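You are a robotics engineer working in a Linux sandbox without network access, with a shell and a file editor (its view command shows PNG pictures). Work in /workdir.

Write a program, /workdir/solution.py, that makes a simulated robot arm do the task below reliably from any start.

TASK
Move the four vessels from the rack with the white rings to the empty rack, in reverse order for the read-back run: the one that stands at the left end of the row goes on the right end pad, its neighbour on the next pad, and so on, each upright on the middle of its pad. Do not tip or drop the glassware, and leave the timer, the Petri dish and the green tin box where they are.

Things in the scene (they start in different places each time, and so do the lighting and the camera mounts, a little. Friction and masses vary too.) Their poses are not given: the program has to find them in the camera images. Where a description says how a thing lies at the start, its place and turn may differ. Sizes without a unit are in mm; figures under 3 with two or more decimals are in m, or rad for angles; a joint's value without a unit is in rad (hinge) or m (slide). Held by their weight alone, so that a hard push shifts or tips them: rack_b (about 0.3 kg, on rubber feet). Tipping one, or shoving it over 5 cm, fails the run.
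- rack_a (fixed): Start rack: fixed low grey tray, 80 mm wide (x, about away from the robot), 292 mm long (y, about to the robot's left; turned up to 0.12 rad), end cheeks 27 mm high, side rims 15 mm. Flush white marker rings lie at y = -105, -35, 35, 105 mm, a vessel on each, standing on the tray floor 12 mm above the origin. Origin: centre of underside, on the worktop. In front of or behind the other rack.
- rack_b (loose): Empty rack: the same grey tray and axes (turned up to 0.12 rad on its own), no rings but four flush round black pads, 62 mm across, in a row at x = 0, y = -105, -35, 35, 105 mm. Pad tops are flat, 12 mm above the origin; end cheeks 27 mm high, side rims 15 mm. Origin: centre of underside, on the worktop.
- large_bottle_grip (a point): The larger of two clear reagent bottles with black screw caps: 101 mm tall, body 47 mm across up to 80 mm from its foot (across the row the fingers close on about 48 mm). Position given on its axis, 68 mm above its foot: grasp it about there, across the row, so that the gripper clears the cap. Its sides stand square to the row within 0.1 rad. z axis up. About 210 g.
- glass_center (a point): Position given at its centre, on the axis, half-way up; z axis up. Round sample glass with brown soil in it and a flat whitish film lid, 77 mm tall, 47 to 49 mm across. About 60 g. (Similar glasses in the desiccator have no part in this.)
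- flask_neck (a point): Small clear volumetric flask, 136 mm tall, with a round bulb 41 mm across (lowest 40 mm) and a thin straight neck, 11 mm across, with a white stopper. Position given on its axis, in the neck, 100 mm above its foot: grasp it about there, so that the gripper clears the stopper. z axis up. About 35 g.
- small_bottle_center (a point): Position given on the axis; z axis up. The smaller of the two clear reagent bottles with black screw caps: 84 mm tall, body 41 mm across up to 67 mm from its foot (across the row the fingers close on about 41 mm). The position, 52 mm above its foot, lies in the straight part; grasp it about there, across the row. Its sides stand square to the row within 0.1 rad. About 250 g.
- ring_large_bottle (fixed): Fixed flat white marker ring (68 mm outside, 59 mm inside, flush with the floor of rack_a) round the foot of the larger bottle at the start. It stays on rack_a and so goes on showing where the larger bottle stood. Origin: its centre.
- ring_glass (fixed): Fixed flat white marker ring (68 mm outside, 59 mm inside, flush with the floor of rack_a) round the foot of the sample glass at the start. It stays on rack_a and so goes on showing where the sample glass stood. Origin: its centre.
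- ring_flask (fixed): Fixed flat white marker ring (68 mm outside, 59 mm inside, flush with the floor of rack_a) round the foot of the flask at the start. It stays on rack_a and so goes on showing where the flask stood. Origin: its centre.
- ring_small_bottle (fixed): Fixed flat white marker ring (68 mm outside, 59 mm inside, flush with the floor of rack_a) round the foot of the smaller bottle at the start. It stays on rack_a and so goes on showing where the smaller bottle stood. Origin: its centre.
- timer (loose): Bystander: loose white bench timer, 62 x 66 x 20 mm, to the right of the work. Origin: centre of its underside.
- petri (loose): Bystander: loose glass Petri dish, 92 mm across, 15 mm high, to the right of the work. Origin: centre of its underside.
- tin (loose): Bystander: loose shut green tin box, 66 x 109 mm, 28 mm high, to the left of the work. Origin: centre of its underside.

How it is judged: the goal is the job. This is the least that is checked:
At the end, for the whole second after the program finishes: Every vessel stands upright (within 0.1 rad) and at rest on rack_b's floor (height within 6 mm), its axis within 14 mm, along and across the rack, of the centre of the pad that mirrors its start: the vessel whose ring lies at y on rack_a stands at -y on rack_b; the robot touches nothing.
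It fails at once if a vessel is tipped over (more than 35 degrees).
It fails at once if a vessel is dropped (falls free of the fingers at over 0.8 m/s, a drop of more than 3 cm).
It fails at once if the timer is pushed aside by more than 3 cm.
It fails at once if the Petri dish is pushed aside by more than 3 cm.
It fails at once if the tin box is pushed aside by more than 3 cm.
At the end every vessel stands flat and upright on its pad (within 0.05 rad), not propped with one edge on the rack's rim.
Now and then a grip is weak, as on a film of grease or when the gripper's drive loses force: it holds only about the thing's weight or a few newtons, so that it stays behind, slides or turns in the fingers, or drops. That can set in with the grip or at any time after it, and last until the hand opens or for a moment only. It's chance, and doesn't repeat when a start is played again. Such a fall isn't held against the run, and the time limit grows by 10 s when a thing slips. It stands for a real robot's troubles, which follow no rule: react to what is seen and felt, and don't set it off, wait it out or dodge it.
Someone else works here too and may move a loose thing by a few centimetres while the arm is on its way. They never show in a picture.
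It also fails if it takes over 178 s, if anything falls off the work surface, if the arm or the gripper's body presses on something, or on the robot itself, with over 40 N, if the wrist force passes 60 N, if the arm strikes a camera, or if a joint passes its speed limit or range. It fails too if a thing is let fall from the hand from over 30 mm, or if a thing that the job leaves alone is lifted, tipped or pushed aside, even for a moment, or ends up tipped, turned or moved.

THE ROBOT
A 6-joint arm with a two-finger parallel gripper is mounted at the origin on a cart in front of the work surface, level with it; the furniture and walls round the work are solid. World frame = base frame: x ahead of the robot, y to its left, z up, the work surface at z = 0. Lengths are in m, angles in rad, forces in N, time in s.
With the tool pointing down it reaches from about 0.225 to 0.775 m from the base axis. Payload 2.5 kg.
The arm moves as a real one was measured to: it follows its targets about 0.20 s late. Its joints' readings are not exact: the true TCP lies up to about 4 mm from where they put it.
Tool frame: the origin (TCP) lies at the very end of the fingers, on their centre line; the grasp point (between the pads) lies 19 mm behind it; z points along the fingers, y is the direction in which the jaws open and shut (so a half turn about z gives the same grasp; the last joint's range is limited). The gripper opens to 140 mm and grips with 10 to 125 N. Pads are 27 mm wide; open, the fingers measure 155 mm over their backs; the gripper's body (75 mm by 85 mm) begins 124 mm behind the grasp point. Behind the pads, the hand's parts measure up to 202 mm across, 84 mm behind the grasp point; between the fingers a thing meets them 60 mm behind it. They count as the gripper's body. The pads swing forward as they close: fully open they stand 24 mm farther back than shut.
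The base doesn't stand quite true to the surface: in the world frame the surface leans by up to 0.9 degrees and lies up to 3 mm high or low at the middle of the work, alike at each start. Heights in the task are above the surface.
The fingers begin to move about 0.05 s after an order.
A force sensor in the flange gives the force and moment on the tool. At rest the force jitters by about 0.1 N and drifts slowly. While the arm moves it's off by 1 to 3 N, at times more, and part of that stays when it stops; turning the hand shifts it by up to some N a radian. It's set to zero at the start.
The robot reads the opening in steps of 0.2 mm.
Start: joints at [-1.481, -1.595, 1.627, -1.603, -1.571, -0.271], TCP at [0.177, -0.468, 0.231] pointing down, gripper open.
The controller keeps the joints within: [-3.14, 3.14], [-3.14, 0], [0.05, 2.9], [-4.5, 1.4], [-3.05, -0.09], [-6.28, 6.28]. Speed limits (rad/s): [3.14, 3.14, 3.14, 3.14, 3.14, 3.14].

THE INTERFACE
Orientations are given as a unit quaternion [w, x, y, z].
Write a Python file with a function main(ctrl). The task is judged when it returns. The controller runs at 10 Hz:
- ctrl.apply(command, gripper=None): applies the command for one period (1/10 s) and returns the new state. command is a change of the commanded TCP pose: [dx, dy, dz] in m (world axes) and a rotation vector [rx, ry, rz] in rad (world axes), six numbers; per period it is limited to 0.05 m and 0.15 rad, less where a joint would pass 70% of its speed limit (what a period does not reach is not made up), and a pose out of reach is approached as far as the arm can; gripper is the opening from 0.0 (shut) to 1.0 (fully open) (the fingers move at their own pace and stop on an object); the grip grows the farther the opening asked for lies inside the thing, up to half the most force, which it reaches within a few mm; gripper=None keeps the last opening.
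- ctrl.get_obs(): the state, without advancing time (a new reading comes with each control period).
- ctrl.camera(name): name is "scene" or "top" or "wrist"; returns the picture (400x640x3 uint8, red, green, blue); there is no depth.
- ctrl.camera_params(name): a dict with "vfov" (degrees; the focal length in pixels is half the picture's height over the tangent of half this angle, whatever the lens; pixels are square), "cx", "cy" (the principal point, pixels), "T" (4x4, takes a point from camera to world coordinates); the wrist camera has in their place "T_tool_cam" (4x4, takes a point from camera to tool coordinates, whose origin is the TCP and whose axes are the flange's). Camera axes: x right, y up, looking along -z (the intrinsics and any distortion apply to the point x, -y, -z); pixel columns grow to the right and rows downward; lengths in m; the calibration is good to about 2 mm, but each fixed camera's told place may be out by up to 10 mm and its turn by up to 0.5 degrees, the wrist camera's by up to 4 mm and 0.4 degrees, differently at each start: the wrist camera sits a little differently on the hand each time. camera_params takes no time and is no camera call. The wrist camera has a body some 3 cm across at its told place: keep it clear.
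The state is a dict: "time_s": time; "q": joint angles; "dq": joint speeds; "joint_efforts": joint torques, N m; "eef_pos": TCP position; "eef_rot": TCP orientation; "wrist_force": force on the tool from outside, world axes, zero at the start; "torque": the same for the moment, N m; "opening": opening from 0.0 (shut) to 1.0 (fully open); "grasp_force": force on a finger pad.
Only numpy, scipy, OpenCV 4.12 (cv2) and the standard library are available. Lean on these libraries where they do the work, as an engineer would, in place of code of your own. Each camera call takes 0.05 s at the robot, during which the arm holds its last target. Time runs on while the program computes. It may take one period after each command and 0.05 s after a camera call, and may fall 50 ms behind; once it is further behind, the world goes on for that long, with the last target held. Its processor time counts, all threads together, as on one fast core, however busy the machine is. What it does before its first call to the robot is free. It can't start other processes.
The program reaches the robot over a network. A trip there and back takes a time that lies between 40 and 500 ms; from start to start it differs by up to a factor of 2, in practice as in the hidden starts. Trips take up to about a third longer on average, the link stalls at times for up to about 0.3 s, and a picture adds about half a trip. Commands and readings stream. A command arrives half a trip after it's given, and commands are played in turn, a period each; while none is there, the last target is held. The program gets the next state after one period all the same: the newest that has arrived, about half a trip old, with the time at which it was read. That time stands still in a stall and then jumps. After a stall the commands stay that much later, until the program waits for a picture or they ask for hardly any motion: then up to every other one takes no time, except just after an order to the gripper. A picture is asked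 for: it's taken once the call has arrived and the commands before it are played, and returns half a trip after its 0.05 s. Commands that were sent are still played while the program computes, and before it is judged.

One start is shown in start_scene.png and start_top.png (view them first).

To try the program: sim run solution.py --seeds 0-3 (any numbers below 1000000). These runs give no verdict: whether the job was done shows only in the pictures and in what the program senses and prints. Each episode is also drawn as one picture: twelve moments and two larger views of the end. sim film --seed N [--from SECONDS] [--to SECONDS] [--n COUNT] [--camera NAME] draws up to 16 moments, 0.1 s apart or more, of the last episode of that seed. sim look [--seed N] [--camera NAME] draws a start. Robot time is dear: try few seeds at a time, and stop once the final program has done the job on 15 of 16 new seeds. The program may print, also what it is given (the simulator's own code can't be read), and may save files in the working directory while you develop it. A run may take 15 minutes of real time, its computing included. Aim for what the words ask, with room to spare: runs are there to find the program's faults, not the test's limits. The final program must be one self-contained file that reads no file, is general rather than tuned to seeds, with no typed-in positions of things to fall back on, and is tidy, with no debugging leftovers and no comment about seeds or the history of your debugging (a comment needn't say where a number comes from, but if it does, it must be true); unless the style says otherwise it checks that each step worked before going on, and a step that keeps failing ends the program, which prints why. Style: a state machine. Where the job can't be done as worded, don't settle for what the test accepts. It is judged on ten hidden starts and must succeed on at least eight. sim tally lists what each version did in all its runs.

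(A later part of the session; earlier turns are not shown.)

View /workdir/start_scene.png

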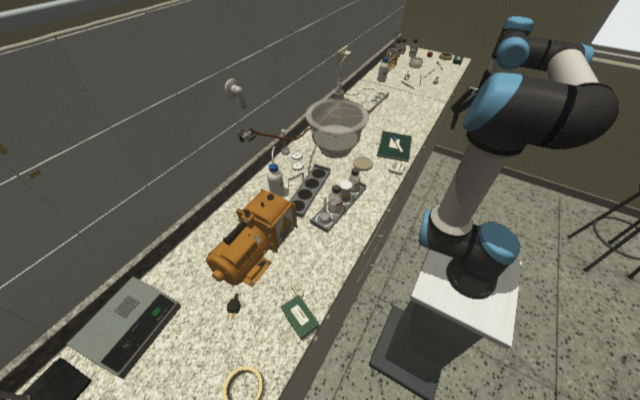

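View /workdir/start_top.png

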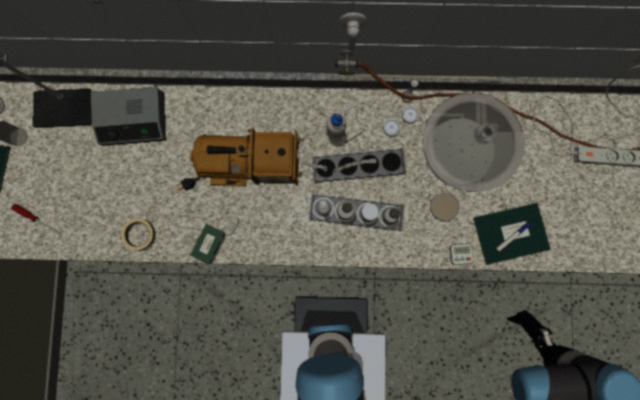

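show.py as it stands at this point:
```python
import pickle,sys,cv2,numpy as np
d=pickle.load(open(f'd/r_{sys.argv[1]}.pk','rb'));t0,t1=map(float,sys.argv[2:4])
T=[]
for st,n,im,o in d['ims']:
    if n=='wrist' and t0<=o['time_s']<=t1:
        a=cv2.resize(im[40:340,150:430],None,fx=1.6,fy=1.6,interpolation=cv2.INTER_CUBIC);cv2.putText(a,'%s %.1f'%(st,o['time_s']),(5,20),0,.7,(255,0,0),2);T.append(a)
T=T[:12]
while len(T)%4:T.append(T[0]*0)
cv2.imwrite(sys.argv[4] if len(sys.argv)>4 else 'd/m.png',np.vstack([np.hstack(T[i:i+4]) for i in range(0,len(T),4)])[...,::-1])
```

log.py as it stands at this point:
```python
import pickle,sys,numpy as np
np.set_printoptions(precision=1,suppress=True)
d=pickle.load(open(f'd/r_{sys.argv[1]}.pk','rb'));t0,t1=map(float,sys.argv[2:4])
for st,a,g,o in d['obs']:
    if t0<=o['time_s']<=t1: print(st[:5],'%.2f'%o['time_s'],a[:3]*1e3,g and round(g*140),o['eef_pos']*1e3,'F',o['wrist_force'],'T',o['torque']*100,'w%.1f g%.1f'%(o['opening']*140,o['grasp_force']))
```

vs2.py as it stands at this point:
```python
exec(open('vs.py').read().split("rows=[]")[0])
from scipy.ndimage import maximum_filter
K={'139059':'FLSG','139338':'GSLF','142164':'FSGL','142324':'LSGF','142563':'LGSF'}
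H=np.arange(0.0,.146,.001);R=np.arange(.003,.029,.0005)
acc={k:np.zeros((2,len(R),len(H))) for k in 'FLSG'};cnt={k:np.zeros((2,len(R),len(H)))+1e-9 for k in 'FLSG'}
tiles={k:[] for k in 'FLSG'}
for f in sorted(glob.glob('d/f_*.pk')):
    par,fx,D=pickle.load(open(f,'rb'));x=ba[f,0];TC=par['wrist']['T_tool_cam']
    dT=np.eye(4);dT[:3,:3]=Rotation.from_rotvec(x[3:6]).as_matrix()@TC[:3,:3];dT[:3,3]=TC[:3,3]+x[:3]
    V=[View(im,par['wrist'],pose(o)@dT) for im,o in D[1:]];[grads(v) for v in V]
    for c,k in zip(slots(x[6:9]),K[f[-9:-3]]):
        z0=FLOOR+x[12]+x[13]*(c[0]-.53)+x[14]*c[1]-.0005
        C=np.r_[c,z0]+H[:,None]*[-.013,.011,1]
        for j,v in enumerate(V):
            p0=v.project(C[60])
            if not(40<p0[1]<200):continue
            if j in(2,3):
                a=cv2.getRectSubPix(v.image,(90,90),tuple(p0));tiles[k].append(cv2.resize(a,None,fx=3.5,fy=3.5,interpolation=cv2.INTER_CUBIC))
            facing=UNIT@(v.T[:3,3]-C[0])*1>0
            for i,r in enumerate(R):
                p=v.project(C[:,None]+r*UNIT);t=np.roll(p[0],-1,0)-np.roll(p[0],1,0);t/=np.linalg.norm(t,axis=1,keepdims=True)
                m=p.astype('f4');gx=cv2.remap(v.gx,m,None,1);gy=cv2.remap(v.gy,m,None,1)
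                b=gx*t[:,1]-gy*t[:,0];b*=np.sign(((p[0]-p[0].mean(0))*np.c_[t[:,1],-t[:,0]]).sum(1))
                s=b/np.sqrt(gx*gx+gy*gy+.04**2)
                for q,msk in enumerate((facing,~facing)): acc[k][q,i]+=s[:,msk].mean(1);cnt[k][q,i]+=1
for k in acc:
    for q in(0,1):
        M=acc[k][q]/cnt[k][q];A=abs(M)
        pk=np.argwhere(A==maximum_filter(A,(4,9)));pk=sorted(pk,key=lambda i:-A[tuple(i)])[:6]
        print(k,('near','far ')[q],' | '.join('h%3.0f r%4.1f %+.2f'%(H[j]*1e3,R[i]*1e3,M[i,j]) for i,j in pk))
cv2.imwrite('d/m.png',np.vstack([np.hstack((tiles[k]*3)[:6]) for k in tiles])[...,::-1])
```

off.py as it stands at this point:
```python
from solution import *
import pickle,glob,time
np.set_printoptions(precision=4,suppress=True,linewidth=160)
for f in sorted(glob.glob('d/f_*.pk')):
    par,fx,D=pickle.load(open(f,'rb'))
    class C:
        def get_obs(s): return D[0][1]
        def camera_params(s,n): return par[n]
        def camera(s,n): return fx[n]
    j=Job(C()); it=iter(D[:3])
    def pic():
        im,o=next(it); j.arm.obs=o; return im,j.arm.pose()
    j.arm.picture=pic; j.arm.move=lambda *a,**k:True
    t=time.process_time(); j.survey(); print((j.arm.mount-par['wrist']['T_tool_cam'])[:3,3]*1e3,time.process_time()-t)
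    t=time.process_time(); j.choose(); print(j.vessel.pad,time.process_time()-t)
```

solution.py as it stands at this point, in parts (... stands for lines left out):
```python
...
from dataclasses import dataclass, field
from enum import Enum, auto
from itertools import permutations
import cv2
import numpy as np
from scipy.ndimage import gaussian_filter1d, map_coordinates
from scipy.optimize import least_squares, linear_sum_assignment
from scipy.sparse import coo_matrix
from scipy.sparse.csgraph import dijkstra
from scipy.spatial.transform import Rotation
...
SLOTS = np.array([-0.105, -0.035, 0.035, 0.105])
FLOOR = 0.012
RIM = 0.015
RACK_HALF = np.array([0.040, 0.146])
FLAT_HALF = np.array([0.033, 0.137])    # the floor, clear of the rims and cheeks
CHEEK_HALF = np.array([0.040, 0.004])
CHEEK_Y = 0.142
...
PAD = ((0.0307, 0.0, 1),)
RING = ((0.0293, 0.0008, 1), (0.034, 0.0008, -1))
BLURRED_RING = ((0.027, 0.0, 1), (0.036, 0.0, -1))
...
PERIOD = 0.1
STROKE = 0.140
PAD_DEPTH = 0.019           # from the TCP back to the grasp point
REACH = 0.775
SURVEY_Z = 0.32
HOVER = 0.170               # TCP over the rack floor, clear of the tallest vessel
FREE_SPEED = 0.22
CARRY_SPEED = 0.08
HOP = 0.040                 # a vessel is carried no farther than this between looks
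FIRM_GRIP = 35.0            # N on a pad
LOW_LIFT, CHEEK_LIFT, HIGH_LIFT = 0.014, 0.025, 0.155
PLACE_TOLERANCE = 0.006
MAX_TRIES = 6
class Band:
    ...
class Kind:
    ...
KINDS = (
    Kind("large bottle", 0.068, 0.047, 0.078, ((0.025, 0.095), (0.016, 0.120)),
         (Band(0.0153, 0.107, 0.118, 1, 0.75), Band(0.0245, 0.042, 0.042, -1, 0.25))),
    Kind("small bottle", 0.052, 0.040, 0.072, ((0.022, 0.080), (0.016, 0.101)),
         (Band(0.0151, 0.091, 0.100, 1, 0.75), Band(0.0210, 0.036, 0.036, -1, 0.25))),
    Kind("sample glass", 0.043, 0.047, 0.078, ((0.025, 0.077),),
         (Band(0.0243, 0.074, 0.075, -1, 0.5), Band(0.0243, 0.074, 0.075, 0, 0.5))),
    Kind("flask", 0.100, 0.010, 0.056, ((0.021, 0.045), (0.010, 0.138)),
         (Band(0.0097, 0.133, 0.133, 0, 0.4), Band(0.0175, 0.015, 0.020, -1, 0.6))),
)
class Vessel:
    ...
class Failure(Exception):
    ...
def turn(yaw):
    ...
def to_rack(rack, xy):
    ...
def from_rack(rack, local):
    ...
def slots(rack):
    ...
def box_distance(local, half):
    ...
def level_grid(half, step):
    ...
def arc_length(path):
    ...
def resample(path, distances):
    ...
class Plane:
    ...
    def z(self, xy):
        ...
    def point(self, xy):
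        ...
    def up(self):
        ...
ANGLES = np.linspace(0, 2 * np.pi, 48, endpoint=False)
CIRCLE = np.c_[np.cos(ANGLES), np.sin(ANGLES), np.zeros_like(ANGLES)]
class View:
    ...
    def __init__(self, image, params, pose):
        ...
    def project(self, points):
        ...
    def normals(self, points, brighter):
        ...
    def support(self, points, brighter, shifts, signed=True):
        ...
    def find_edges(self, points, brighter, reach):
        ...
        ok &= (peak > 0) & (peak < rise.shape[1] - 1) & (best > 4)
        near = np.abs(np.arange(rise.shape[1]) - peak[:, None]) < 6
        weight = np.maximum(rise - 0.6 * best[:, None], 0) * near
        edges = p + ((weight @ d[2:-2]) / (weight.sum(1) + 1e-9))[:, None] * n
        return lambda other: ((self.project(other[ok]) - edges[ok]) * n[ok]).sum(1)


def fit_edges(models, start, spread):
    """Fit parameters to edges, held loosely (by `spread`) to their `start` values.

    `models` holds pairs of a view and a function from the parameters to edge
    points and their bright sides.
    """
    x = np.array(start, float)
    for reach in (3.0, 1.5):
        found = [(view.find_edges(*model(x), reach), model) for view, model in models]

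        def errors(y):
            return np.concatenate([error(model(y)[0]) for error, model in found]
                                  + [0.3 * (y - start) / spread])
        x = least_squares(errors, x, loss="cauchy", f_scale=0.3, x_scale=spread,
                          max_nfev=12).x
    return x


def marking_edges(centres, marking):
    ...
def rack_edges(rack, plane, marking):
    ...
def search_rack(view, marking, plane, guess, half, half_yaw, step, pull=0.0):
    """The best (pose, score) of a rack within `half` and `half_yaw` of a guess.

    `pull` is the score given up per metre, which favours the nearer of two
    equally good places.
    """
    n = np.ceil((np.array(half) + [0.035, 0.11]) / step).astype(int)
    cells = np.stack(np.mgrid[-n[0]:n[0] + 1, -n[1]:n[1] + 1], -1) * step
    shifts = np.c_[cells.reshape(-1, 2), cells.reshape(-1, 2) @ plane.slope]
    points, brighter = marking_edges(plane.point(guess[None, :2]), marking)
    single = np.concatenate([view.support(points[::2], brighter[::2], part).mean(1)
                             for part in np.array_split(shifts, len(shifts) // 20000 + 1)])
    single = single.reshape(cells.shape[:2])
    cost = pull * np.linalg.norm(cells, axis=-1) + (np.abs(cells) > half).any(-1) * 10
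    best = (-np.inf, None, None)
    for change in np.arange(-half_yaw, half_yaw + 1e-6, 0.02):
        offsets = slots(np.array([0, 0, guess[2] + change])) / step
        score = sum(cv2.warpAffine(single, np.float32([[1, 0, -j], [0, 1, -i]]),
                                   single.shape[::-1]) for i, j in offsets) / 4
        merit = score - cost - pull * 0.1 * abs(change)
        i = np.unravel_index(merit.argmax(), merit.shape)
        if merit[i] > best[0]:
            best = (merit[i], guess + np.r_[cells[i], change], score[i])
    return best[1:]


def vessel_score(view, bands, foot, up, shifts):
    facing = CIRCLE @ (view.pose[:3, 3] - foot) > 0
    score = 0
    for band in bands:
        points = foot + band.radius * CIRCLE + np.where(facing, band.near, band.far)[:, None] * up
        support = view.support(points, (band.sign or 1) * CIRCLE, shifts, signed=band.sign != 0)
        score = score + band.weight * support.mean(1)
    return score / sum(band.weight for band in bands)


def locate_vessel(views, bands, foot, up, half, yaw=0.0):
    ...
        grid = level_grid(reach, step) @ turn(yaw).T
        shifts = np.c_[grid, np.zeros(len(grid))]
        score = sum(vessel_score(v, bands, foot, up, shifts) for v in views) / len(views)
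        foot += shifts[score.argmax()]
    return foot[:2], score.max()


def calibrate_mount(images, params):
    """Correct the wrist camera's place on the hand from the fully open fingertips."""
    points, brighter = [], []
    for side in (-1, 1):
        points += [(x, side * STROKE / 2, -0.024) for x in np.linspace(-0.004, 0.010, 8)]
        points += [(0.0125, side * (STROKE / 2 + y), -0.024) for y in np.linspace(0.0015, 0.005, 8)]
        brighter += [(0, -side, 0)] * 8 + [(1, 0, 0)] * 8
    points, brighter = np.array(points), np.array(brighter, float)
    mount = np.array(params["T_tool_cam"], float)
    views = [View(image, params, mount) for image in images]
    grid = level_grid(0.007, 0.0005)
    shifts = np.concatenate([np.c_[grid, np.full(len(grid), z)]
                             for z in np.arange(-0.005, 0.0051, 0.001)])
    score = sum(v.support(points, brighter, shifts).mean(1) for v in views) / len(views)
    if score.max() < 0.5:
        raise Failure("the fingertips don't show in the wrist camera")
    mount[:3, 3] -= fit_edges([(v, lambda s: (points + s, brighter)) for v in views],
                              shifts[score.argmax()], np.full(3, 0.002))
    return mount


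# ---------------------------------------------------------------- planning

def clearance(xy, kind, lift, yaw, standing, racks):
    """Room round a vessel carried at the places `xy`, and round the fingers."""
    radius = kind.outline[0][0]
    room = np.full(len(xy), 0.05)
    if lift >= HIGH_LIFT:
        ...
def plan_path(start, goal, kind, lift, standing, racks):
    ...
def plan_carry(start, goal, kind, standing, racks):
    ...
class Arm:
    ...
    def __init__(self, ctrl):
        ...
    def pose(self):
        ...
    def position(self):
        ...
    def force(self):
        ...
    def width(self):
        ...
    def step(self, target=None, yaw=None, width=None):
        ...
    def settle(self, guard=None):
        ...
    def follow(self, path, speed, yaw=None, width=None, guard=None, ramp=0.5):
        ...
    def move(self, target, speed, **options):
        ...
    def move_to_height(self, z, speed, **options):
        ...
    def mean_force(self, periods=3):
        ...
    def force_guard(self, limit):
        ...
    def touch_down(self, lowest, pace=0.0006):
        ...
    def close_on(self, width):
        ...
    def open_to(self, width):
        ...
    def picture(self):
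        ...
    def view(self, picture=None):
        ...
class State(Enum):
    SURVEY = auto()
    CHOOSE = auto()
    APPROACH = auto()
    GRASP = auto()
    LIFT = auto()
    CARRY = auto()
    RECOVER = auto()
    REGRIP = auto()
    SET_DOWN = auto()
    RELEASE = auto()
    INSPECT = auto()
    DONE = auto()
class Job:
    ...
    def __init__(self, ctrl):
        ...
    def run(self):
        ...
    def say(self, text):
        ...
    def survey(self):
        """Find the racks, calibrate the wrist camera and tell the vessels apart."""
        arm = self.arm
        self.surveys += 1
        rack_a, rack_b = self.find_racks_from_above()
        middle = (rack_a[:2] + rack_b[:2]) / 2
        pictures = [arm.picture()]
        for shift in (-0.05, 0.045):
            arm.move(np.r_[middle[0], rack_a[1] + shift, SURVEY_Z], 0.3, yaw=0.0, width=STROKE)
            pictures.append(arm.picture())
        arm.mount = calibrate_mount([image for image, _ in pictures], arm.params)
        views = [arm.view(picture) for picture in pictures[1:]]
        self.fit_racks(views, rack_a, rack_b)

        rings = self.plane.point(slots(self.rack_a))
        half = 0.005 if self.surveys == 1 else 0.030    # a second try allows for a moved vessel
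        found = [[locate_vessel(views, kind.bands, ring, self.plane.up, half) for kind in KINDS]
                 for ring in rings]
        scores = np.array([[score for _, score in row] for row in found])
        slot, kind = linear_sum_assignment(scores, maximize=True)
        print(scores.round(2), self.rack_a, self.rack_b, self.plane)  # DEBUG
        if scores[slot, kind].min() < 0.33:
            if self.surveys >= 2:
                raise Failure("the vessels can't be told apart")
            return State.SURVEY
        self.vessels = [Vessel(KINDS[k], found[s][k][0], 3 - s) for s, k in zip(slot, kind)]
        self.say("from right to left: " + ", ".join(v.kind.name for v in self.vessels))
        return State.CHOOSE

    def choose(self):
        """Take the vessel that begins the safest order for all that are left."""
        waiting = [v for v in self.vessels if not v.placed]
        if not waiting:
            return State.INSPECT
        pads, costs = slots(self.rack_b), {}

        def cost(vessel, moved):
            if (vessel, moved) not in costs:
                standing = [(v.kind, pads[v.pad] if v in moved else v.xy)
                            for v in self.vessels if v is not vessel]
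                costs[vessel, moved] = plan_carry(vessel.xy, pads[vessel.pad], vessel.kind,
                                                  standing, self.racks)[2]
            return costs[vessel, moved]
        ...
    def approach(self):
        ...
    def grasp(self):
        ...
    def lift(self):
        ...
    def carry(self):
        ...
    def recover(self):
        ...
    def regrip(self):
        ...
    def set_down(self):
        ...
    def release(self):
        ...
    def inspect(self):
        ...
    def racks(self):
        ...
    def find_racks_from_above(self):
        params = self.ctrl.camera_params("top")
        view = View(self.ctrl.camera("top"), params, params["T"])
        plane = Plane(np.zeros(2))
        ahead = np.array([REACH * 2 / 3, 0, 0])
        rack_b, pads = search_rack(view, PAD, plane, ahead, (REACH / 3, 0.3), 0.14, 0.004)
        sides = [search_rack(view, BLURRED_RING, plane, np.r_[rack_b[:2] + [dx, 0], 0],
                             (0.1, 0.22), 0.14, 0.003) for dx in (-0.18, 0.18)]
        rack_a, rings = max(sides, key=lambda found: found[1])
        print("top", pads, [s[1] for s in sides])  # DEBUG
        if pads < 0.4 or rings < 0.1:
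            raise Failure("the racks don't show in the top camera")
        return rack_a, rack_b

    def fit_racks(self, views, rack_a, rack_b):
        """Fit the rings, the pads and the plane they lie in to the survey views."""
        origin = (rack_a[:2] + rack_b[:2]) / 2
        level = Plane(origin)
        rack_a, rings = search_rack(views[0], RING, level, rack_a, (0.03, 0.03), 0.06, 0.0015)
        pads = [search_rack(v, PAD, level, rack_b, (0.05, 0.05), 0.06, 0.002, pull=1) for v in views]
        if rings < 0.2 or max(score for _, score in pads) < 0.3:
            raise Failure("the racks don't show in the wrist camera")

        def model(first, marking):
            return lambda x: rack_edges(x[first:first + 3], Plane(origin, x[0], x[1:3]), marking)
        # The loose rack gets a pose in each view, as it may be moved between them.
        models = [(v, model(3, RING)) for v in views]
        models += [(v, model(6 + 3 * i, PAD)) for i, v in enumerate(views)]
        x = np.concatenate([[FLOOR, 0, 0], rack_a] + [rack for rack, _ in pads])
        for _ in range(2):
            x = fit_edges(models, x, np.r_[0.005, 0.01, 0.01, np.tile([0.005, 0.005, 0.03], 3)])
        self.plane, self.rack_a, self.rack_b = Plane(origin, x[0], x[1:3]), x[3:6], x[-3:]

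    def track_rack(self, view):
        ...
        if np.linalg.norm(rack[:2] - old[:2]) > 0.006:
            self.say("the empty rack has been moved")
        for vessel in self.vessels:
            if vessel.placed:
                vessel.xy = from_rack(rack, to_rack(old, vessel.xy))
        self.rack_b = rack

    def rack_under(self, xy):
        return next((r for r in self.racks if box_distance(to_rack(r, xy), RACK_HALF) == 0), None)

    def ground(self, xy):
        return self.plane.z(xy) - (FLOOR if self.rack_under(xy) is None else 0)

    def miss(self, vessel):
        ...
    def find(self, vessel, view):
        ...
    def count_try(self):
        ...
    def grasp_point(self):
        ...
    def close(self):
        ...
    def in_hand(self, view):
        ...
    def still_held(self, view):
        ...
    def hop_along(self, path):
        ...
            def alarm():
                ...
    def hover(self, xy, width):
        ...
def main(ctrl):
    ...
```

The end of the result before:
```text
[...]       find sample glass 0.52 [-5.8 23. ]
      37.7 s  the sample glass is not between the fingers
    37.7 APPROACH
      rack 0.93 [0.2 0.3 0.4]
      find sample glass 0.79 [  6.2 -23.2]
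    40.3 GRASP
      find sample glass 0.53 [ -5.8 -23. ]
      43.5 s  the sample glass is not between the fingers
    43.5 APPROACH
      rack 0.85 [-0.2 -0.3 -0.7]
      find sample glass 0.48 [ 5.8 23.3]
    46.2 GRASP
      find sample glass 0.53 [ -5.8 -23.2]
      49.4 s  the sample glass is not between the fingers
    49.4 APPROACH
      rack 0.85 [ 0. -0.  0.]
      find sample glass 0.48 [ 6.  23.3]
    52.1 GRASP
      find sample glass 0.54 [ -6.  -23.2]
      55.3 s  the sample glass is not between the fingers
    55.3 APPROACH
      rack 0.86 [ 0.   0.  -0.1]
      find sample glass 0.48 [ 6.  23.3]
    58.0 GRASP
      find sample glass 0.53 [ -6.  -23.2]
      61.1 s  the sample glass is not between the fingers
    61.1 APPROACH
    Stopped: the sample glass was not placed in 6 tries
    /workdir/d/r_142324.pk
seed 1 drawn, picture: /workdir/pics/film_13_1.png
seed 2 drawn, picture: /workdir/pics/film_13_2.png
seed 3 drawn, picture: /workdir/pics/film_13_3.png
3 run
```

```bash
cd /workdir; python3 show.py 142324 26 35;  python3 show.py 139570 70 73 d/m1.png; python3 log.py 139570 18.7 21; python3 log.py 139570 27.3 32.5 | cut -c1-130
```

View /workdir/d/m.png

View /workdir/pics/film_13_1.png

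```text
SET_D 18.77 [ 0.   0.  -0.9] None [429.4 -13.4 106.7] F [-1.8 -1.  -0.3] T [ 0.9  0.3 -2.4] w8.4 g60.7
SET_D 18.88 [ 0.   0.  -2.7] None [429.4 -13.4 106.7] F [-2.  -0.9 -0.3] T [ 0.1  0.5 -2.6] w8.4 g60.7
SET_D 18.98 [ 0.   0.  -3.7] None [429.5 -13.2 106.7] F [-1.9 -1.  -0.2] T [ 0.2  0.8 -2.1] w8.4 g60.7
SET_D 19.07 [ 0.   0.  -2.7] None [429.9 -13.  106.6] F [-1.8 -1.2 -0.3] T [ 1.6 -0.6 -2. ] w8.4 g60.7
SET_D 19.18 [ 0.   0.  -0.9] None [430.  -12.9 105.7] F [-2.1 -1.1  0.1] T [ 1.  -1.5 -1.9] w8.4 g60.7
SET_D 19.27 [0. 0. 0.] None [430.1 -12.9 103.6] F [-1.5 -1.  -0.2] T [ 0.4 -0.4 -1.9] w8.4 g60.7
SET_D 19.38 [0. 0. 0.] None [430.1 -12.8 100.8] F [-1.8 -1.1 -0.3] T [ 0.5 -0.1 -1.9] w8.4 g60.7
SET_D 19.48 [0. 0. 0.] None [430.1 -12.8  98.3] F [-1.9 -0.9 -0.4] T [ 0.3  0.7 -2.3] w8.4 g60.7
SET_D 19.57 [0. 0. 0.] None [430.1 -12.8  96.8] F [-1.8 -0.8 -0.3] T [ 0.4  0.2 -3. ] w8.4 g60.7
SET_D 19.68 [0. 0. 0.] None [430.1 -12.8  96.1] F [-2.3 -0.9  0. ] T [ 0.6  0.7 -2.3] w8.4 g60.7
SET_D 19.77 [0. 0. 0.] None [430.2 -12.8  96. ] F [-2.8 -0.9  2.9] T [ 6.9 27.9 -2.6] w8.4 g61.0
SET_D 19.88 [0. 0. 0.] None [430.2 -12.9  96. ] F [-2.9 -0.7  4. ] T [ 9.2 34.6 -1.9] w8.4 g61.1
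SET_D 19.98 [ 0.   0.  -0.6] None [430.3 -12.9  96. ] F [-3.2 -0.8  4.2] T [10.1 39.4 -2.9] w8.4 g61.1
SET_D 20.07 [ 0.   0.  -0.6] None [430.3 -12.9  96. ] F [-3.2 -0.9  4.4] T [10.3 41.3 -3. ] w8.4 g61.1
SET_D 20.18 [ 0.   0.  -0.6] None [430.3 -12.9  96. ] F [-3.4 -0.6  4.5] T [11.5 40.8 -2.7] w8.4 g61.1
SET_D 20.27 [ 0.   0.  -0.4] None [430.3 -12.9  95.9] F [-3.9 -0.3  7.5] T [16.9 65.8 -3.5] w8.4 g61.4
SET_D 20.38 [0.  0.  2.3] None [430.5 -12.9  95.8] F [-5.1 -0.4 13.5] T [ 30.7 110.2  -2.5] w8.4 g62.0
RELEA 20.48 [0. 0. 0.] 11 [430.8 -13.1  95.7] F [-6.5  0.5 20.9] T [ 48.7 170.3  -3.2] w8.4 g63.0
RELEA 20.57 [0. 0. 0.] 56 [431.  -13.1  95.6] F [-8.   0.7 28.1] T [ 66.7 223.5  -3.8] w8.4 g63.8
RELEA 20.68 [0. 0. 0.] None [431.  -13.1  95.7] F [-6.   0.1 20.2] T [ 48.6 151.2  -3.6] w8.4 g63.0
RELEA 20.77 [0. 0. 0.] None [430.2 -12.8  95.3] F [-2.1 -0.9  0.2] T [ 1.6  2.3 -2.5] w11.3 g0.0
RELEA 20.88 [0. 0. 0.] None [430.2 -12.8  95.7] F [-2.1 -1.2  0. ] T [ 1.4  0.3 -2.2] w31.6 g0.0
RELEA 20.98 [0. 0. 0.] None [430.1 -12.8  95.8] F [-1.8 -1.   0.1] T [ 0.  0. -2.] w54.9 g0.0
GRASP 27.63 [-0.8 -1.7 -0. ] None [554.9 -16.4  48.2] F [-1.2 -0.5  0.2] T [ 2.7 -0.1 -1.7] w72.0 g0.0
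GRASP 27.73 [0. 0. 0.] 47 [554.9 -16.4  48.2] F [-1.2 -0.7 -0. ] T [-0.1 -0.1 -1.5] w72.0 g0.0
GRASP 27.83 [0. 0. 0.] 44 [555.  -16.4  48.2] F [-1.  -0.6  0.1] T [ 0.7 -0.3 -1.3] w72.0 g0.0
GRASP 27.93 [0. 0. 0.] 42 [554.8 -16.8  48.2] F [-1.  -0.4  0.1] T [ 2.2  0.7 -0.8] w72.0 g0.0
GRASP 28.03 [0. 0. 0.] 40 [554.5 -17.5  48.2] F [-0.9 -0.6  0.2] T [ 0.1 -0.5 -1.7] w49.7 g0.0
GRASP 28.13 [0. 0. 0.] 39 [554.2 -17.8  48.1] F [-1.3 -0.3  0.2] T [ 8.2 13.6 -1.9] w44.0 g0.2
GRASP 28.23 [0. 0. 0.] 37 [554.3 -18.   48.2] F [-0.8  0.2  0.3] T [25.1 -8.2 -0.1] w42.2 g3.2
GRASP 28.33 [0. 0. 0.] 31 [554.3 -18.   48.3] F [-1.1  0.4  1.9] T [40.6  1.9  0.8] w41.2 g17.6
GRASP 28.43 [0. 0. 0.] None [554.4 -18.   48.4] F [-1.9  0.6  3.5] T [45.5 18.9  1.7] w40.4 g34.9
GRASP 28.53 [0. 0. 0.] None [554.5 -18.   48.6] F [-2.3  0.7  5.8] T [45.2 35.9  0.5] w39.4 g59.6
LIFT 29.06 [0.  0.  1.2] None [554.5 -18.   48.6] F [-2.3  0.8  5.5] T [46.2 34.2  0.6] w39.4 g59.6
LIFT 29.16 [0.  0.  3.5] None [554.4 -18.   48.5] F [-2.   0.9  5.6] T [45.9 34.2  0.8] w39.4 g59.6
LIFT 29.26 [0.  0.  4.7] None [554.5 -18.1  48.6] F [-2.2  0.6  5.7] T [45.8 35.1  0.7] w39.4 g59.6
LIFT 29.36 [0.  0.  3.5] None [554.4 -18.   48.6] F [-0.2 -0.5 -0.3] T [ 11.1 -27.4  -0.3] w39.2 g59.9
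LIFT 29.46 [0.  0.  1.2] None [553.9 -18.1  49.3] F [-0.8 -0.6 -3.1] T [ 1.2  1.  -0.9] w39.2 g60.1
LIFT 29.56 [0. 0. 0.] None [553.9 -18.1  51.9] F [-0.4 -0.4 -3.3] T [ 1.3 -1.  -1.4] w39.2 g60.1
LIFT 29.66 [0. 0. 0.] None [554.  -18.1  55.4] F [-0.7 -0.6 -3.3] T [ 0.2 -0.3 -1.3] w39.2 g60.1
LIFT 29.76 [0. 0. 0.] None [554.  -18.1  58.7] F [-1.4 -0.8 -3.3] T [ 0.5 -1.3 -1.5] w39.2 g60.1
LIFT 29.86 [0. 0. 0.] None [554.  -18.1  60.5] F [-0.9 -0.6 -2.8] T [ 0.3 -1.7 -1.9] w39.2 g60.1
LIFT 29.96 [0. 0. 0.] None [554.  -18.1  61.4] F [-1.  -0.5 -3.3] T [ 1.7 -0.5 -0.9] w39.2 g60.1
CARRY 30.54 [ 0.   3.3 -0. ] None [554.  -18.1  61.8] F [-1.1 -0.6 -3.1] T [ 1.4 -1.8 -2.4] w39.2 g60.1
CARRY 30.64 [-0.   6.6 -0. ] None [554.  -18.1  61.9] F [-1.3 -0.7 -3.2] T [ 0.4 -1.2 -2.2] w39.2 g60.1
CARRY 30.74 [-0.   6.6 -0. ] None [554.  -18.1  61.9] F [-1.3 -0.6 -3.2] T [-1.1 -1.3 -2.1] w39.2 g60.1
CARRY 30.84 [-0.2  6.6 -0. ] None [554.  -17.3  61.8] F [-1.  -1.  -3.1] T [-5.7 -2.  -1.2] w39.2 g60.1
CARRY 30.94 [-1.4  6.4 -0. ] None [554.  -14.5  61.9] F [-1.1 -1.3 -3.6] T [-6.2 -0.7 -1.7] w39.2 g60.1
CARRY 31.04 [-1.2  3.1 -0. ] None [554.   -9.5  61.8] F [-1.5 -1.1 -3.1] T [-3.5 -1.5 -2.7] w39.2 g60.1
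CARRY 31.57 [-1.9  2.7 -0.1] None [551.3  13.7  61.8] F [-1.4 -0.9 -2.9] T [ 2.6 -0.1 -0.9] w39.2 g60.1
CARRY 31.67 [-4.4  4.8 -0.1] None [551.2  14.2  61.7] F [-1.5 -0.9 -3.1] T [ 0.2 -0.9 -2. ] w39.2 g60.1
CARRY 31.77 [-5.3  4.  -0.1] None [551.1  14.4  61.7] F [-1.2 -1.  -3.1] T [-0.5 -2.6 -2.6] w39.2 g60.1
CARRY 31.87 [-5.8  3.2 -0.2] None [550.7  15.   61.7] F [-1.4 -1.  -2.6] T [-2.1 -3.7 -1.7] w39.2 g60.1
CARRY 31.97 [-5.9  3.  -0.2] None [549.   17.   61.7] F [-1.  -0.8 -2.9] T [-5.  -6.3 -2.2] w39.2 g60.1
CARRY 32.07 [-3.   1.3 -0.1] None [545.7  20.5  61.6] F [-0.9 -1.  -3.2] T [-0.5 -5.4 -1.4] w39.2 g60.1
```

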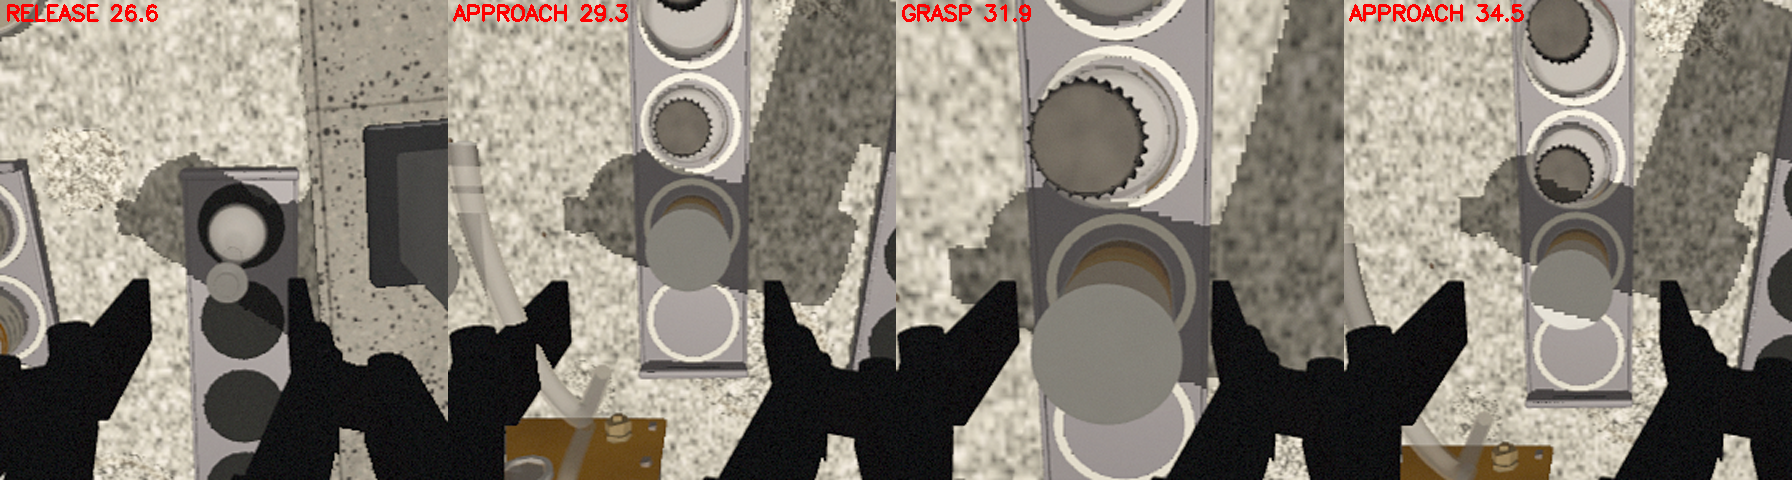

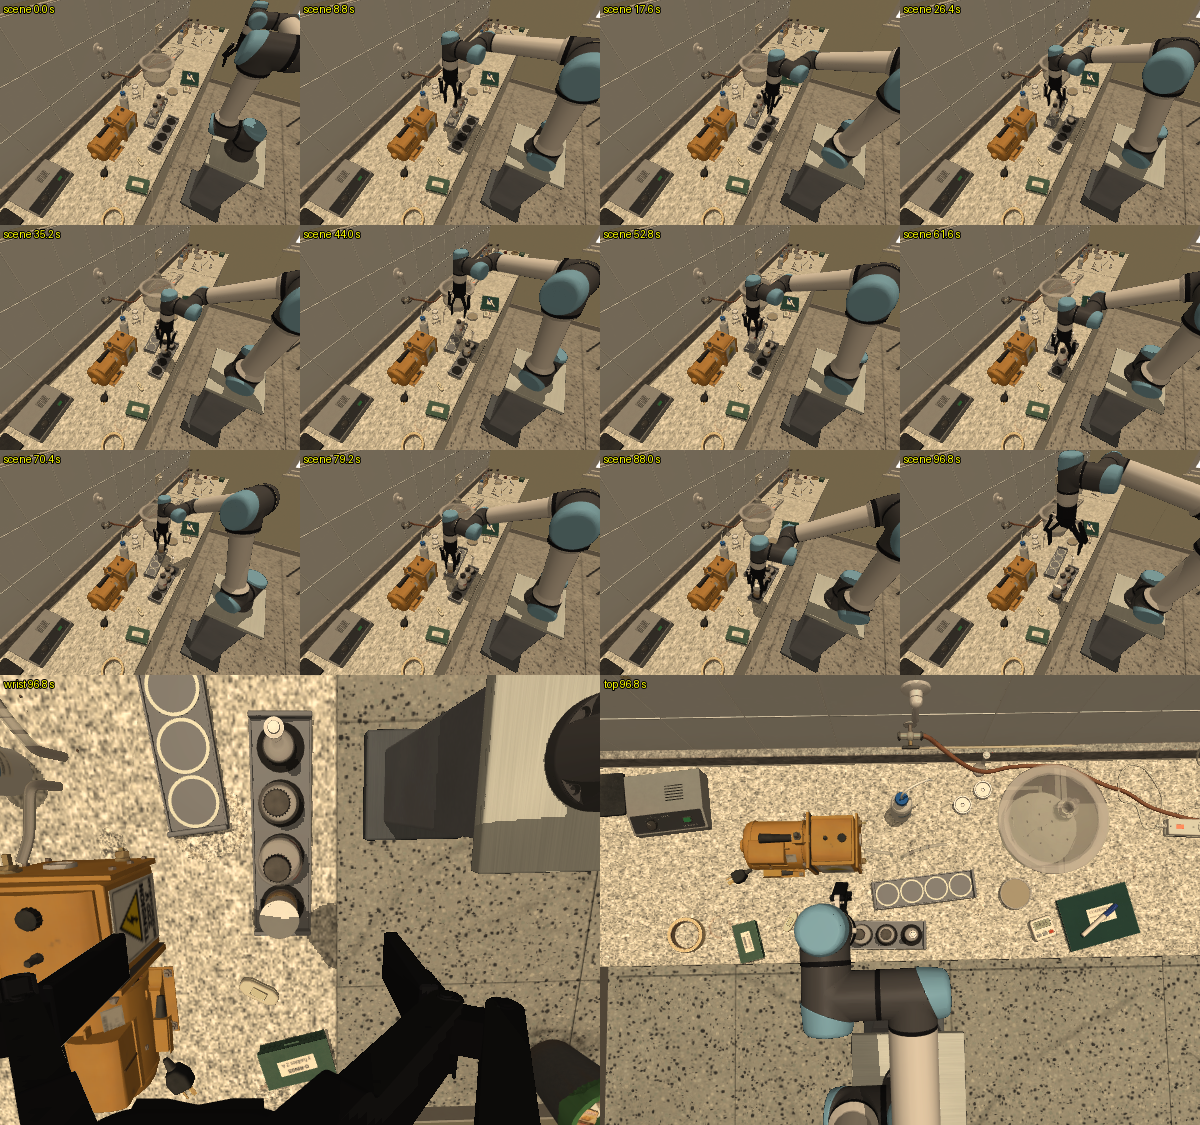

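```bash
cd /workdir; python3 - <<'E'
s=open('solution.py').read()
def rep(a,b):
    global s
    assert s.count(a)==1,(s.count(a),a)
    s=s.replace(a,b)
def between(a,b,new):
    global s
    i=s.index(a); j=s.index(b,i); s=s[:i]+new+s[j:]
between("def calibrate_mount","# ---------------------------------------------------------------- planning",'''def fingertip_edges():
    """Points on the inner and front edges of the fully open fingertips, in the tool frame."""
    points, brighter = [], []
    for side in (-1, 1):
        points += [(x, side * STROKE / 2, -0.024) for x in np.linspace(-0.004, 0.010, 8)]
        points += [(0.0125, side * (STROKE / 2 + y), -0.024) for y in np.linspace(0.0015, 0.005, 8)]
        brighter += [(0, -side, 0)] * 8 + [(1, 0, 0)] * 8
    return np.array(points), np.array(brighter, float)


def search_fingertips(views):
    """The (shift, score) at which the fingertips show, in views posed in the tool frame."""
    grid = level_grid(0.007, 0.0005)
    shifts = np.concatenate([np.c_[grid, np.full(len(grid), z)]
                             for z in np.arange(-0.005, 0.0051, 0.001)])
    score = sum(v.support(*fingertip_edges(), shifts).mean(1) for v in views) / len(views)
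    return shifts[score.argmax()], score.max()


def rigid(x):
    """The transform of a shift and a rotation vector."""
    transform = np.eye(4)
    transform[:3, :3], transform[:3, 3] = Rotation.from_rotvec(x[3:6]).as_matrix(), x[:3]
    return transform


def moved(transform, points):
    return points @ transform[:3, :3].T + transform[:3, 3]


''')
between("        middle = (rack_a[:2]","        rings = self.plane.point",'''        x = (rack_a[0] + rack_b[0]) / 2
        pictures = [arm.picture()]
        for y in (rack_a[1] - 0.05, rack_a[1] + 0.045):
            arm.move([x, y, SURVEY_Z], 0.3, yaw=0.0, width=STROKE)
            pictures.append(arm.picture())
        arm.move([x, rack_a[1] + 0.02, FLOOR + HOVER + 0.015], FREE_SPEED)
        pictures.append(arm.picture())
        self.calibrate(pictures, rack_a, rack_b)
        views = [arm.view(picture) for picture in pictures[1:3]]

''')
between("    def fit_racks","    def rack_under",'''    def calibrate(self, pictures, rack_a, rack_b):
        """Fit the wrist camera's mount, the racks and their plane to the survey pictures.

        The first picture shows only the fingertips.
        """
        arm = self.arm
        hand_views = [View(image, arm.params, arm.mount) for image, _ in pictures]
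        shift, tips = search_fingertips(hand_views)
        if tips < 0.5:
            raise Failure("the fingertips don't show in the wrist camera")
        arm.mount[:3, 3] -= shift
        for view in hand_views:
            view.pose = arm.mount.copy()
        views = [arm.view(picture) for picture in pictures[1:]]
        origin = (rack_a[:2] + rack_b[:2]) / 2
        level = Plane(origin)
        rack_a, rings = search_rack(views[0], RING, level, rack_a, (0.03, 0.03), 0.06, 0.0015)
        pads = [search_rack(v, PAD, level, rack_b, (0.05, 0.05), 0.06, 0.002, pull=1) for v in views]
        if rings.mean() < 0.2 or max(score.mean() for _, score in pads) < 0.3:
            raise Failure("the racks don't show in the wrist camera")

        # Parameters: the mount's error (6), the plane (3), rack A (3), and rack B
        # (3) once for each view, as it may be moved between them.
        def fingertips(x):
            points, brighter = fingertip_edges()
            return moved(rigid(x), points), brighter

        def rack(tool, first, marking):
            def model(x):
                points, brighter = rack_edges(x[first:first + 3], Plane(origin, x[6], x[7:9]), marking)
                return moved(tool @ rigid(x) @ np.linalg.inv(tool), points), brighter
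            return model
        models = [(view, fingertips) for view in hand_views]
        for i, (view, (_, tool)) in enumerate(zip(views, pictures[1:])):
            models += [(view, rack(tool, 9, RING)), (view, rack(tool, 12 + 3 * i, PAD))]
        x = np.concatenate([np.zeros(6), [FLOOR, 0, 0], rack_a] + [pose for pose, _ in pads])
        spread = np.r_[[0.002] * 3, [0.005] * 3, 0.005, 0.01, 0.01, [0.005, 0.005, 0.03] * (1 + len(pads))]
        x = fit_edges(models, x, spread, reaches=(3.0, 2.0, 1.5))
        print("cal", (x[:6] * 1000).round(1), shift * 1000, tips)  # DEBUG
        arm.mount = np.linalg.inv(rigid(x)) @ arm.mount
        self.plane, self.rack_a, self.rack_b = Plane(origin, x[6], x[7:9]), x[9:12], x[-3:]

    def track_rack(self, view):
        """Update the loose rack's pose, and the vessels on it, if its pads show."""
        old = self.rack_b
        rack, pads = search_rack(view, PAD, self.plane, old, (0.05, 0.05), 0.08, 0.002, pull=1.0)
        has_moved = np.linalg.norm(rack[:2] - old[:2]) > 0.008
        if pads.max() < (0.45 if has_moved else 0.25):
            print("  rack unseen", pads.round(2), ((rack - old) * 1000).round(1))  # DEBUG
            return
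        rack = fit_edges([(view, lambda x: rack_edges(x, self.plane, PAD))], rack, np.full(3, 0.003))
        print("  rack", pads.round(2), ((rack - old) * 1000).round(1))  # DEBUG
        if has_moved:
            self.say("the empty rack has been moved")
        for vessel in self.vessels:
            if vessel.placed:
                vessel.xy = from_rack(rack, to_rack(old, vessel.xy))
        self.rack_b = rack

''')
rep("def fit_edges(models, start, spread):","def fit_edges(models, start, spread, reaches=(3.0, 1.5)):")
rep("for reach in (3.0, 1.5):","for reach in reaches:")
rep('"""The best (pose, score) of a rack within `half` and `half_yaw` of a guess.','"""The best pose of a rack within `half` and `half_yaw` of a guess, and its four scores.')
between("        score = sum(cv2.warpAffine","def vessel_score",'''        scores = np.array([cv2.warpAffine(single, np.float32([[1, 0, -j], [0, 1, -i]]),
                                          single.shape[::-1]) for i, j in offsets])
        merit = scores.mean(0) - cost - pull * 0.1 * abs(change)
        i, j = np.unravel_index(merit.argmax(), merit.shape)
        if merit[i, j] > best[0]:
            best = (merit[i, j], guess + np.r_[cells[i, j], change], scores[:, i, j])
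    return best[1:]


''')
rep("key=lambda found: found[1])","key=lambda found: found[1].mean())")
rep("[s[1] for s in sides]","[s[1].mean() for s in sides]")
rep("if pads < 0.4 or rings < 0.1:","if pads.mean() < 0.4 or rings.mean() < 0.1:")
rep("def cost(vessel, moved):","def cost(vessel, done):")
s=s.replace("(vessel, moved)","(vessel, done)").replace("[vessel, moved]","[vessel, done]").replace("if v in moved","if v in done")
open('solution.py','w').write(s)
E
sed -i 's/it=iter(D\[:3\])/it=iter(D[:4])/' off.py
# third stored view has the jaws part closed; fingertip outliers there are expected
python3 off.py | grep -v '^ *\[[0-9 -]' 
cat > gl.py <<'E'
from solution import *
import pickle
from scipy.ndimage import maximum_filter
def pose(o):
    M=np.eye(4);M[:3,:3]=Rotation.from_quat(o['eef_rot'],scalar_first=True).as_matrix();M[:3,3]=o['eef_pos'];return M
H=np.arange(0,.08,.001);R=np.arange(.012,.028,.0005);acc=0;n=0
for f,slot,ts in(('142324',2,(29.3,31.9,34.5,37.7)),('139570',0,(66.5,69)),('142908',3,(70.8,73.5,78.6))):
    d=pickle.load(open(f'd/r_{f}.pk','rb'));pl=Plane(*d['plane'])
    for t in ts:
        st,_,im,o=min(d['ims'],key=lambda i:abs(i[3]['time_s']-t));v=View(im,d['par']['wrist'],pose(o)@d['mount'])
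        foot=pl.point(slots(d['A']))[slot];xy,s=locate_vessel([v],KINDS[2].bands,foot,pl.up,.004);foot[:2]=xy
        face=CIRCLE@(v.pose[:3,3]-foot)>.02
        acc=acc+np.array([[v.support(foot+r*CIRCLE[face],CIRCLE[face],H[:,None]*pl.up,sg).mean(1) for r in R] for sg in(True,False)]);n+=1
for M in acc/n:
    A=abs(M);pk=sorted(np.argwhere(A==maximum_filter(A,(4,9))),key=lambda i:-A[tuple(i)])[:6]
    print(' | '.join('h%3.0f r%4.1f %+.2f'%(H[j]*1e3,R[i]*1e3,M[i,j]) for i,j in pk))
E
python3 gl.py
```

```text
top [0.974  0.9672 0.9702 0.9741] [np.float64(0.37883564405602205), np.float64(0.1526522357683352)]
cal [-0.5 -0.2  1.1  3.7 -4.6 -3.1] [ 2. -1.  1.] 0.7403486345990495
[[0.16 0.15 0.22 0.72]
   8.5 s  from right to left: flask, large bottle, small bottle, sample glass
0 0.1386218829999999
top [0.9669 0.9439 0.9512 0.9697] [np.float64(0.1805692145836842), np.float64(0.5050683309972082)]
cal [-0.2 -0.1  2.1  2.  -4.9 -2.5] [ 0.5 -2.  -4. ] 0.761254706893482
[[0.14 0.05 0.42 0.15]
   8.7 s  from right to left: sample glass, small bottle, large bottle, flask
3 0.1568492690000003
top [0.9733 0.971  0.9631 0.9699] [np.float64(0.1782636903479705), np.float64(0.39333859979365693)]
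cal [-0.   0.3 -0.2  5.5  0.9  5.1] [ 4.  -0.5  1. ] 0.7967177820550119
[[0.14 0.14 0.13 0.37]
   9.3 s  from right to left: flask, small bottle, sample glass, large bottle
1 0.13053397899999997
top [0.9594 0.9643 0.9592 0.9674] [np.float64(0.19233117798642035), np.float64(0.5475469475267656)]
cal [-0.2  0.2  1.4  8.  -2.5  1.4] [ 1.  -1.5 -4. ] 0.7999536248233328
[[0.41 0.36 0.25 0.17]
   9.1 s  from right to left: large bottle, small bottle, sample glass, flask
0 0.12494685800000127
top [0.9321 0.7954 0.8565 0.8813] [np.float64(0.3470860322496051), np.float64(0.18392608272950728)]
cal [ 0.   0.4 -0.9  4.2 -3.3 -0.1] [ 0.5 -0.5 -3. ] 0.7763688668727138
[[0.63 0.47 0.32 0.33]
   9.2 s  from right to left: large bottle, sample glass, small bottle, flask
0 0.12951556800000041
h 75 r24.5 -0.86 | h  2 r22.5 +0.75 | h  2 r19.5 -0.72 | h 33 r21.5 -0.67 | h  5 r14.5 -0.51 | h 28 r27.5 +0.46
h 75 r24.5 +0.78 | h  2 r22.5 +0.64 | h 36 r22.0 +0.50 | h  2 r19.5 +0.49 | h 36 r27.5 +0.38 | h  7 r14.5 +0.32
```

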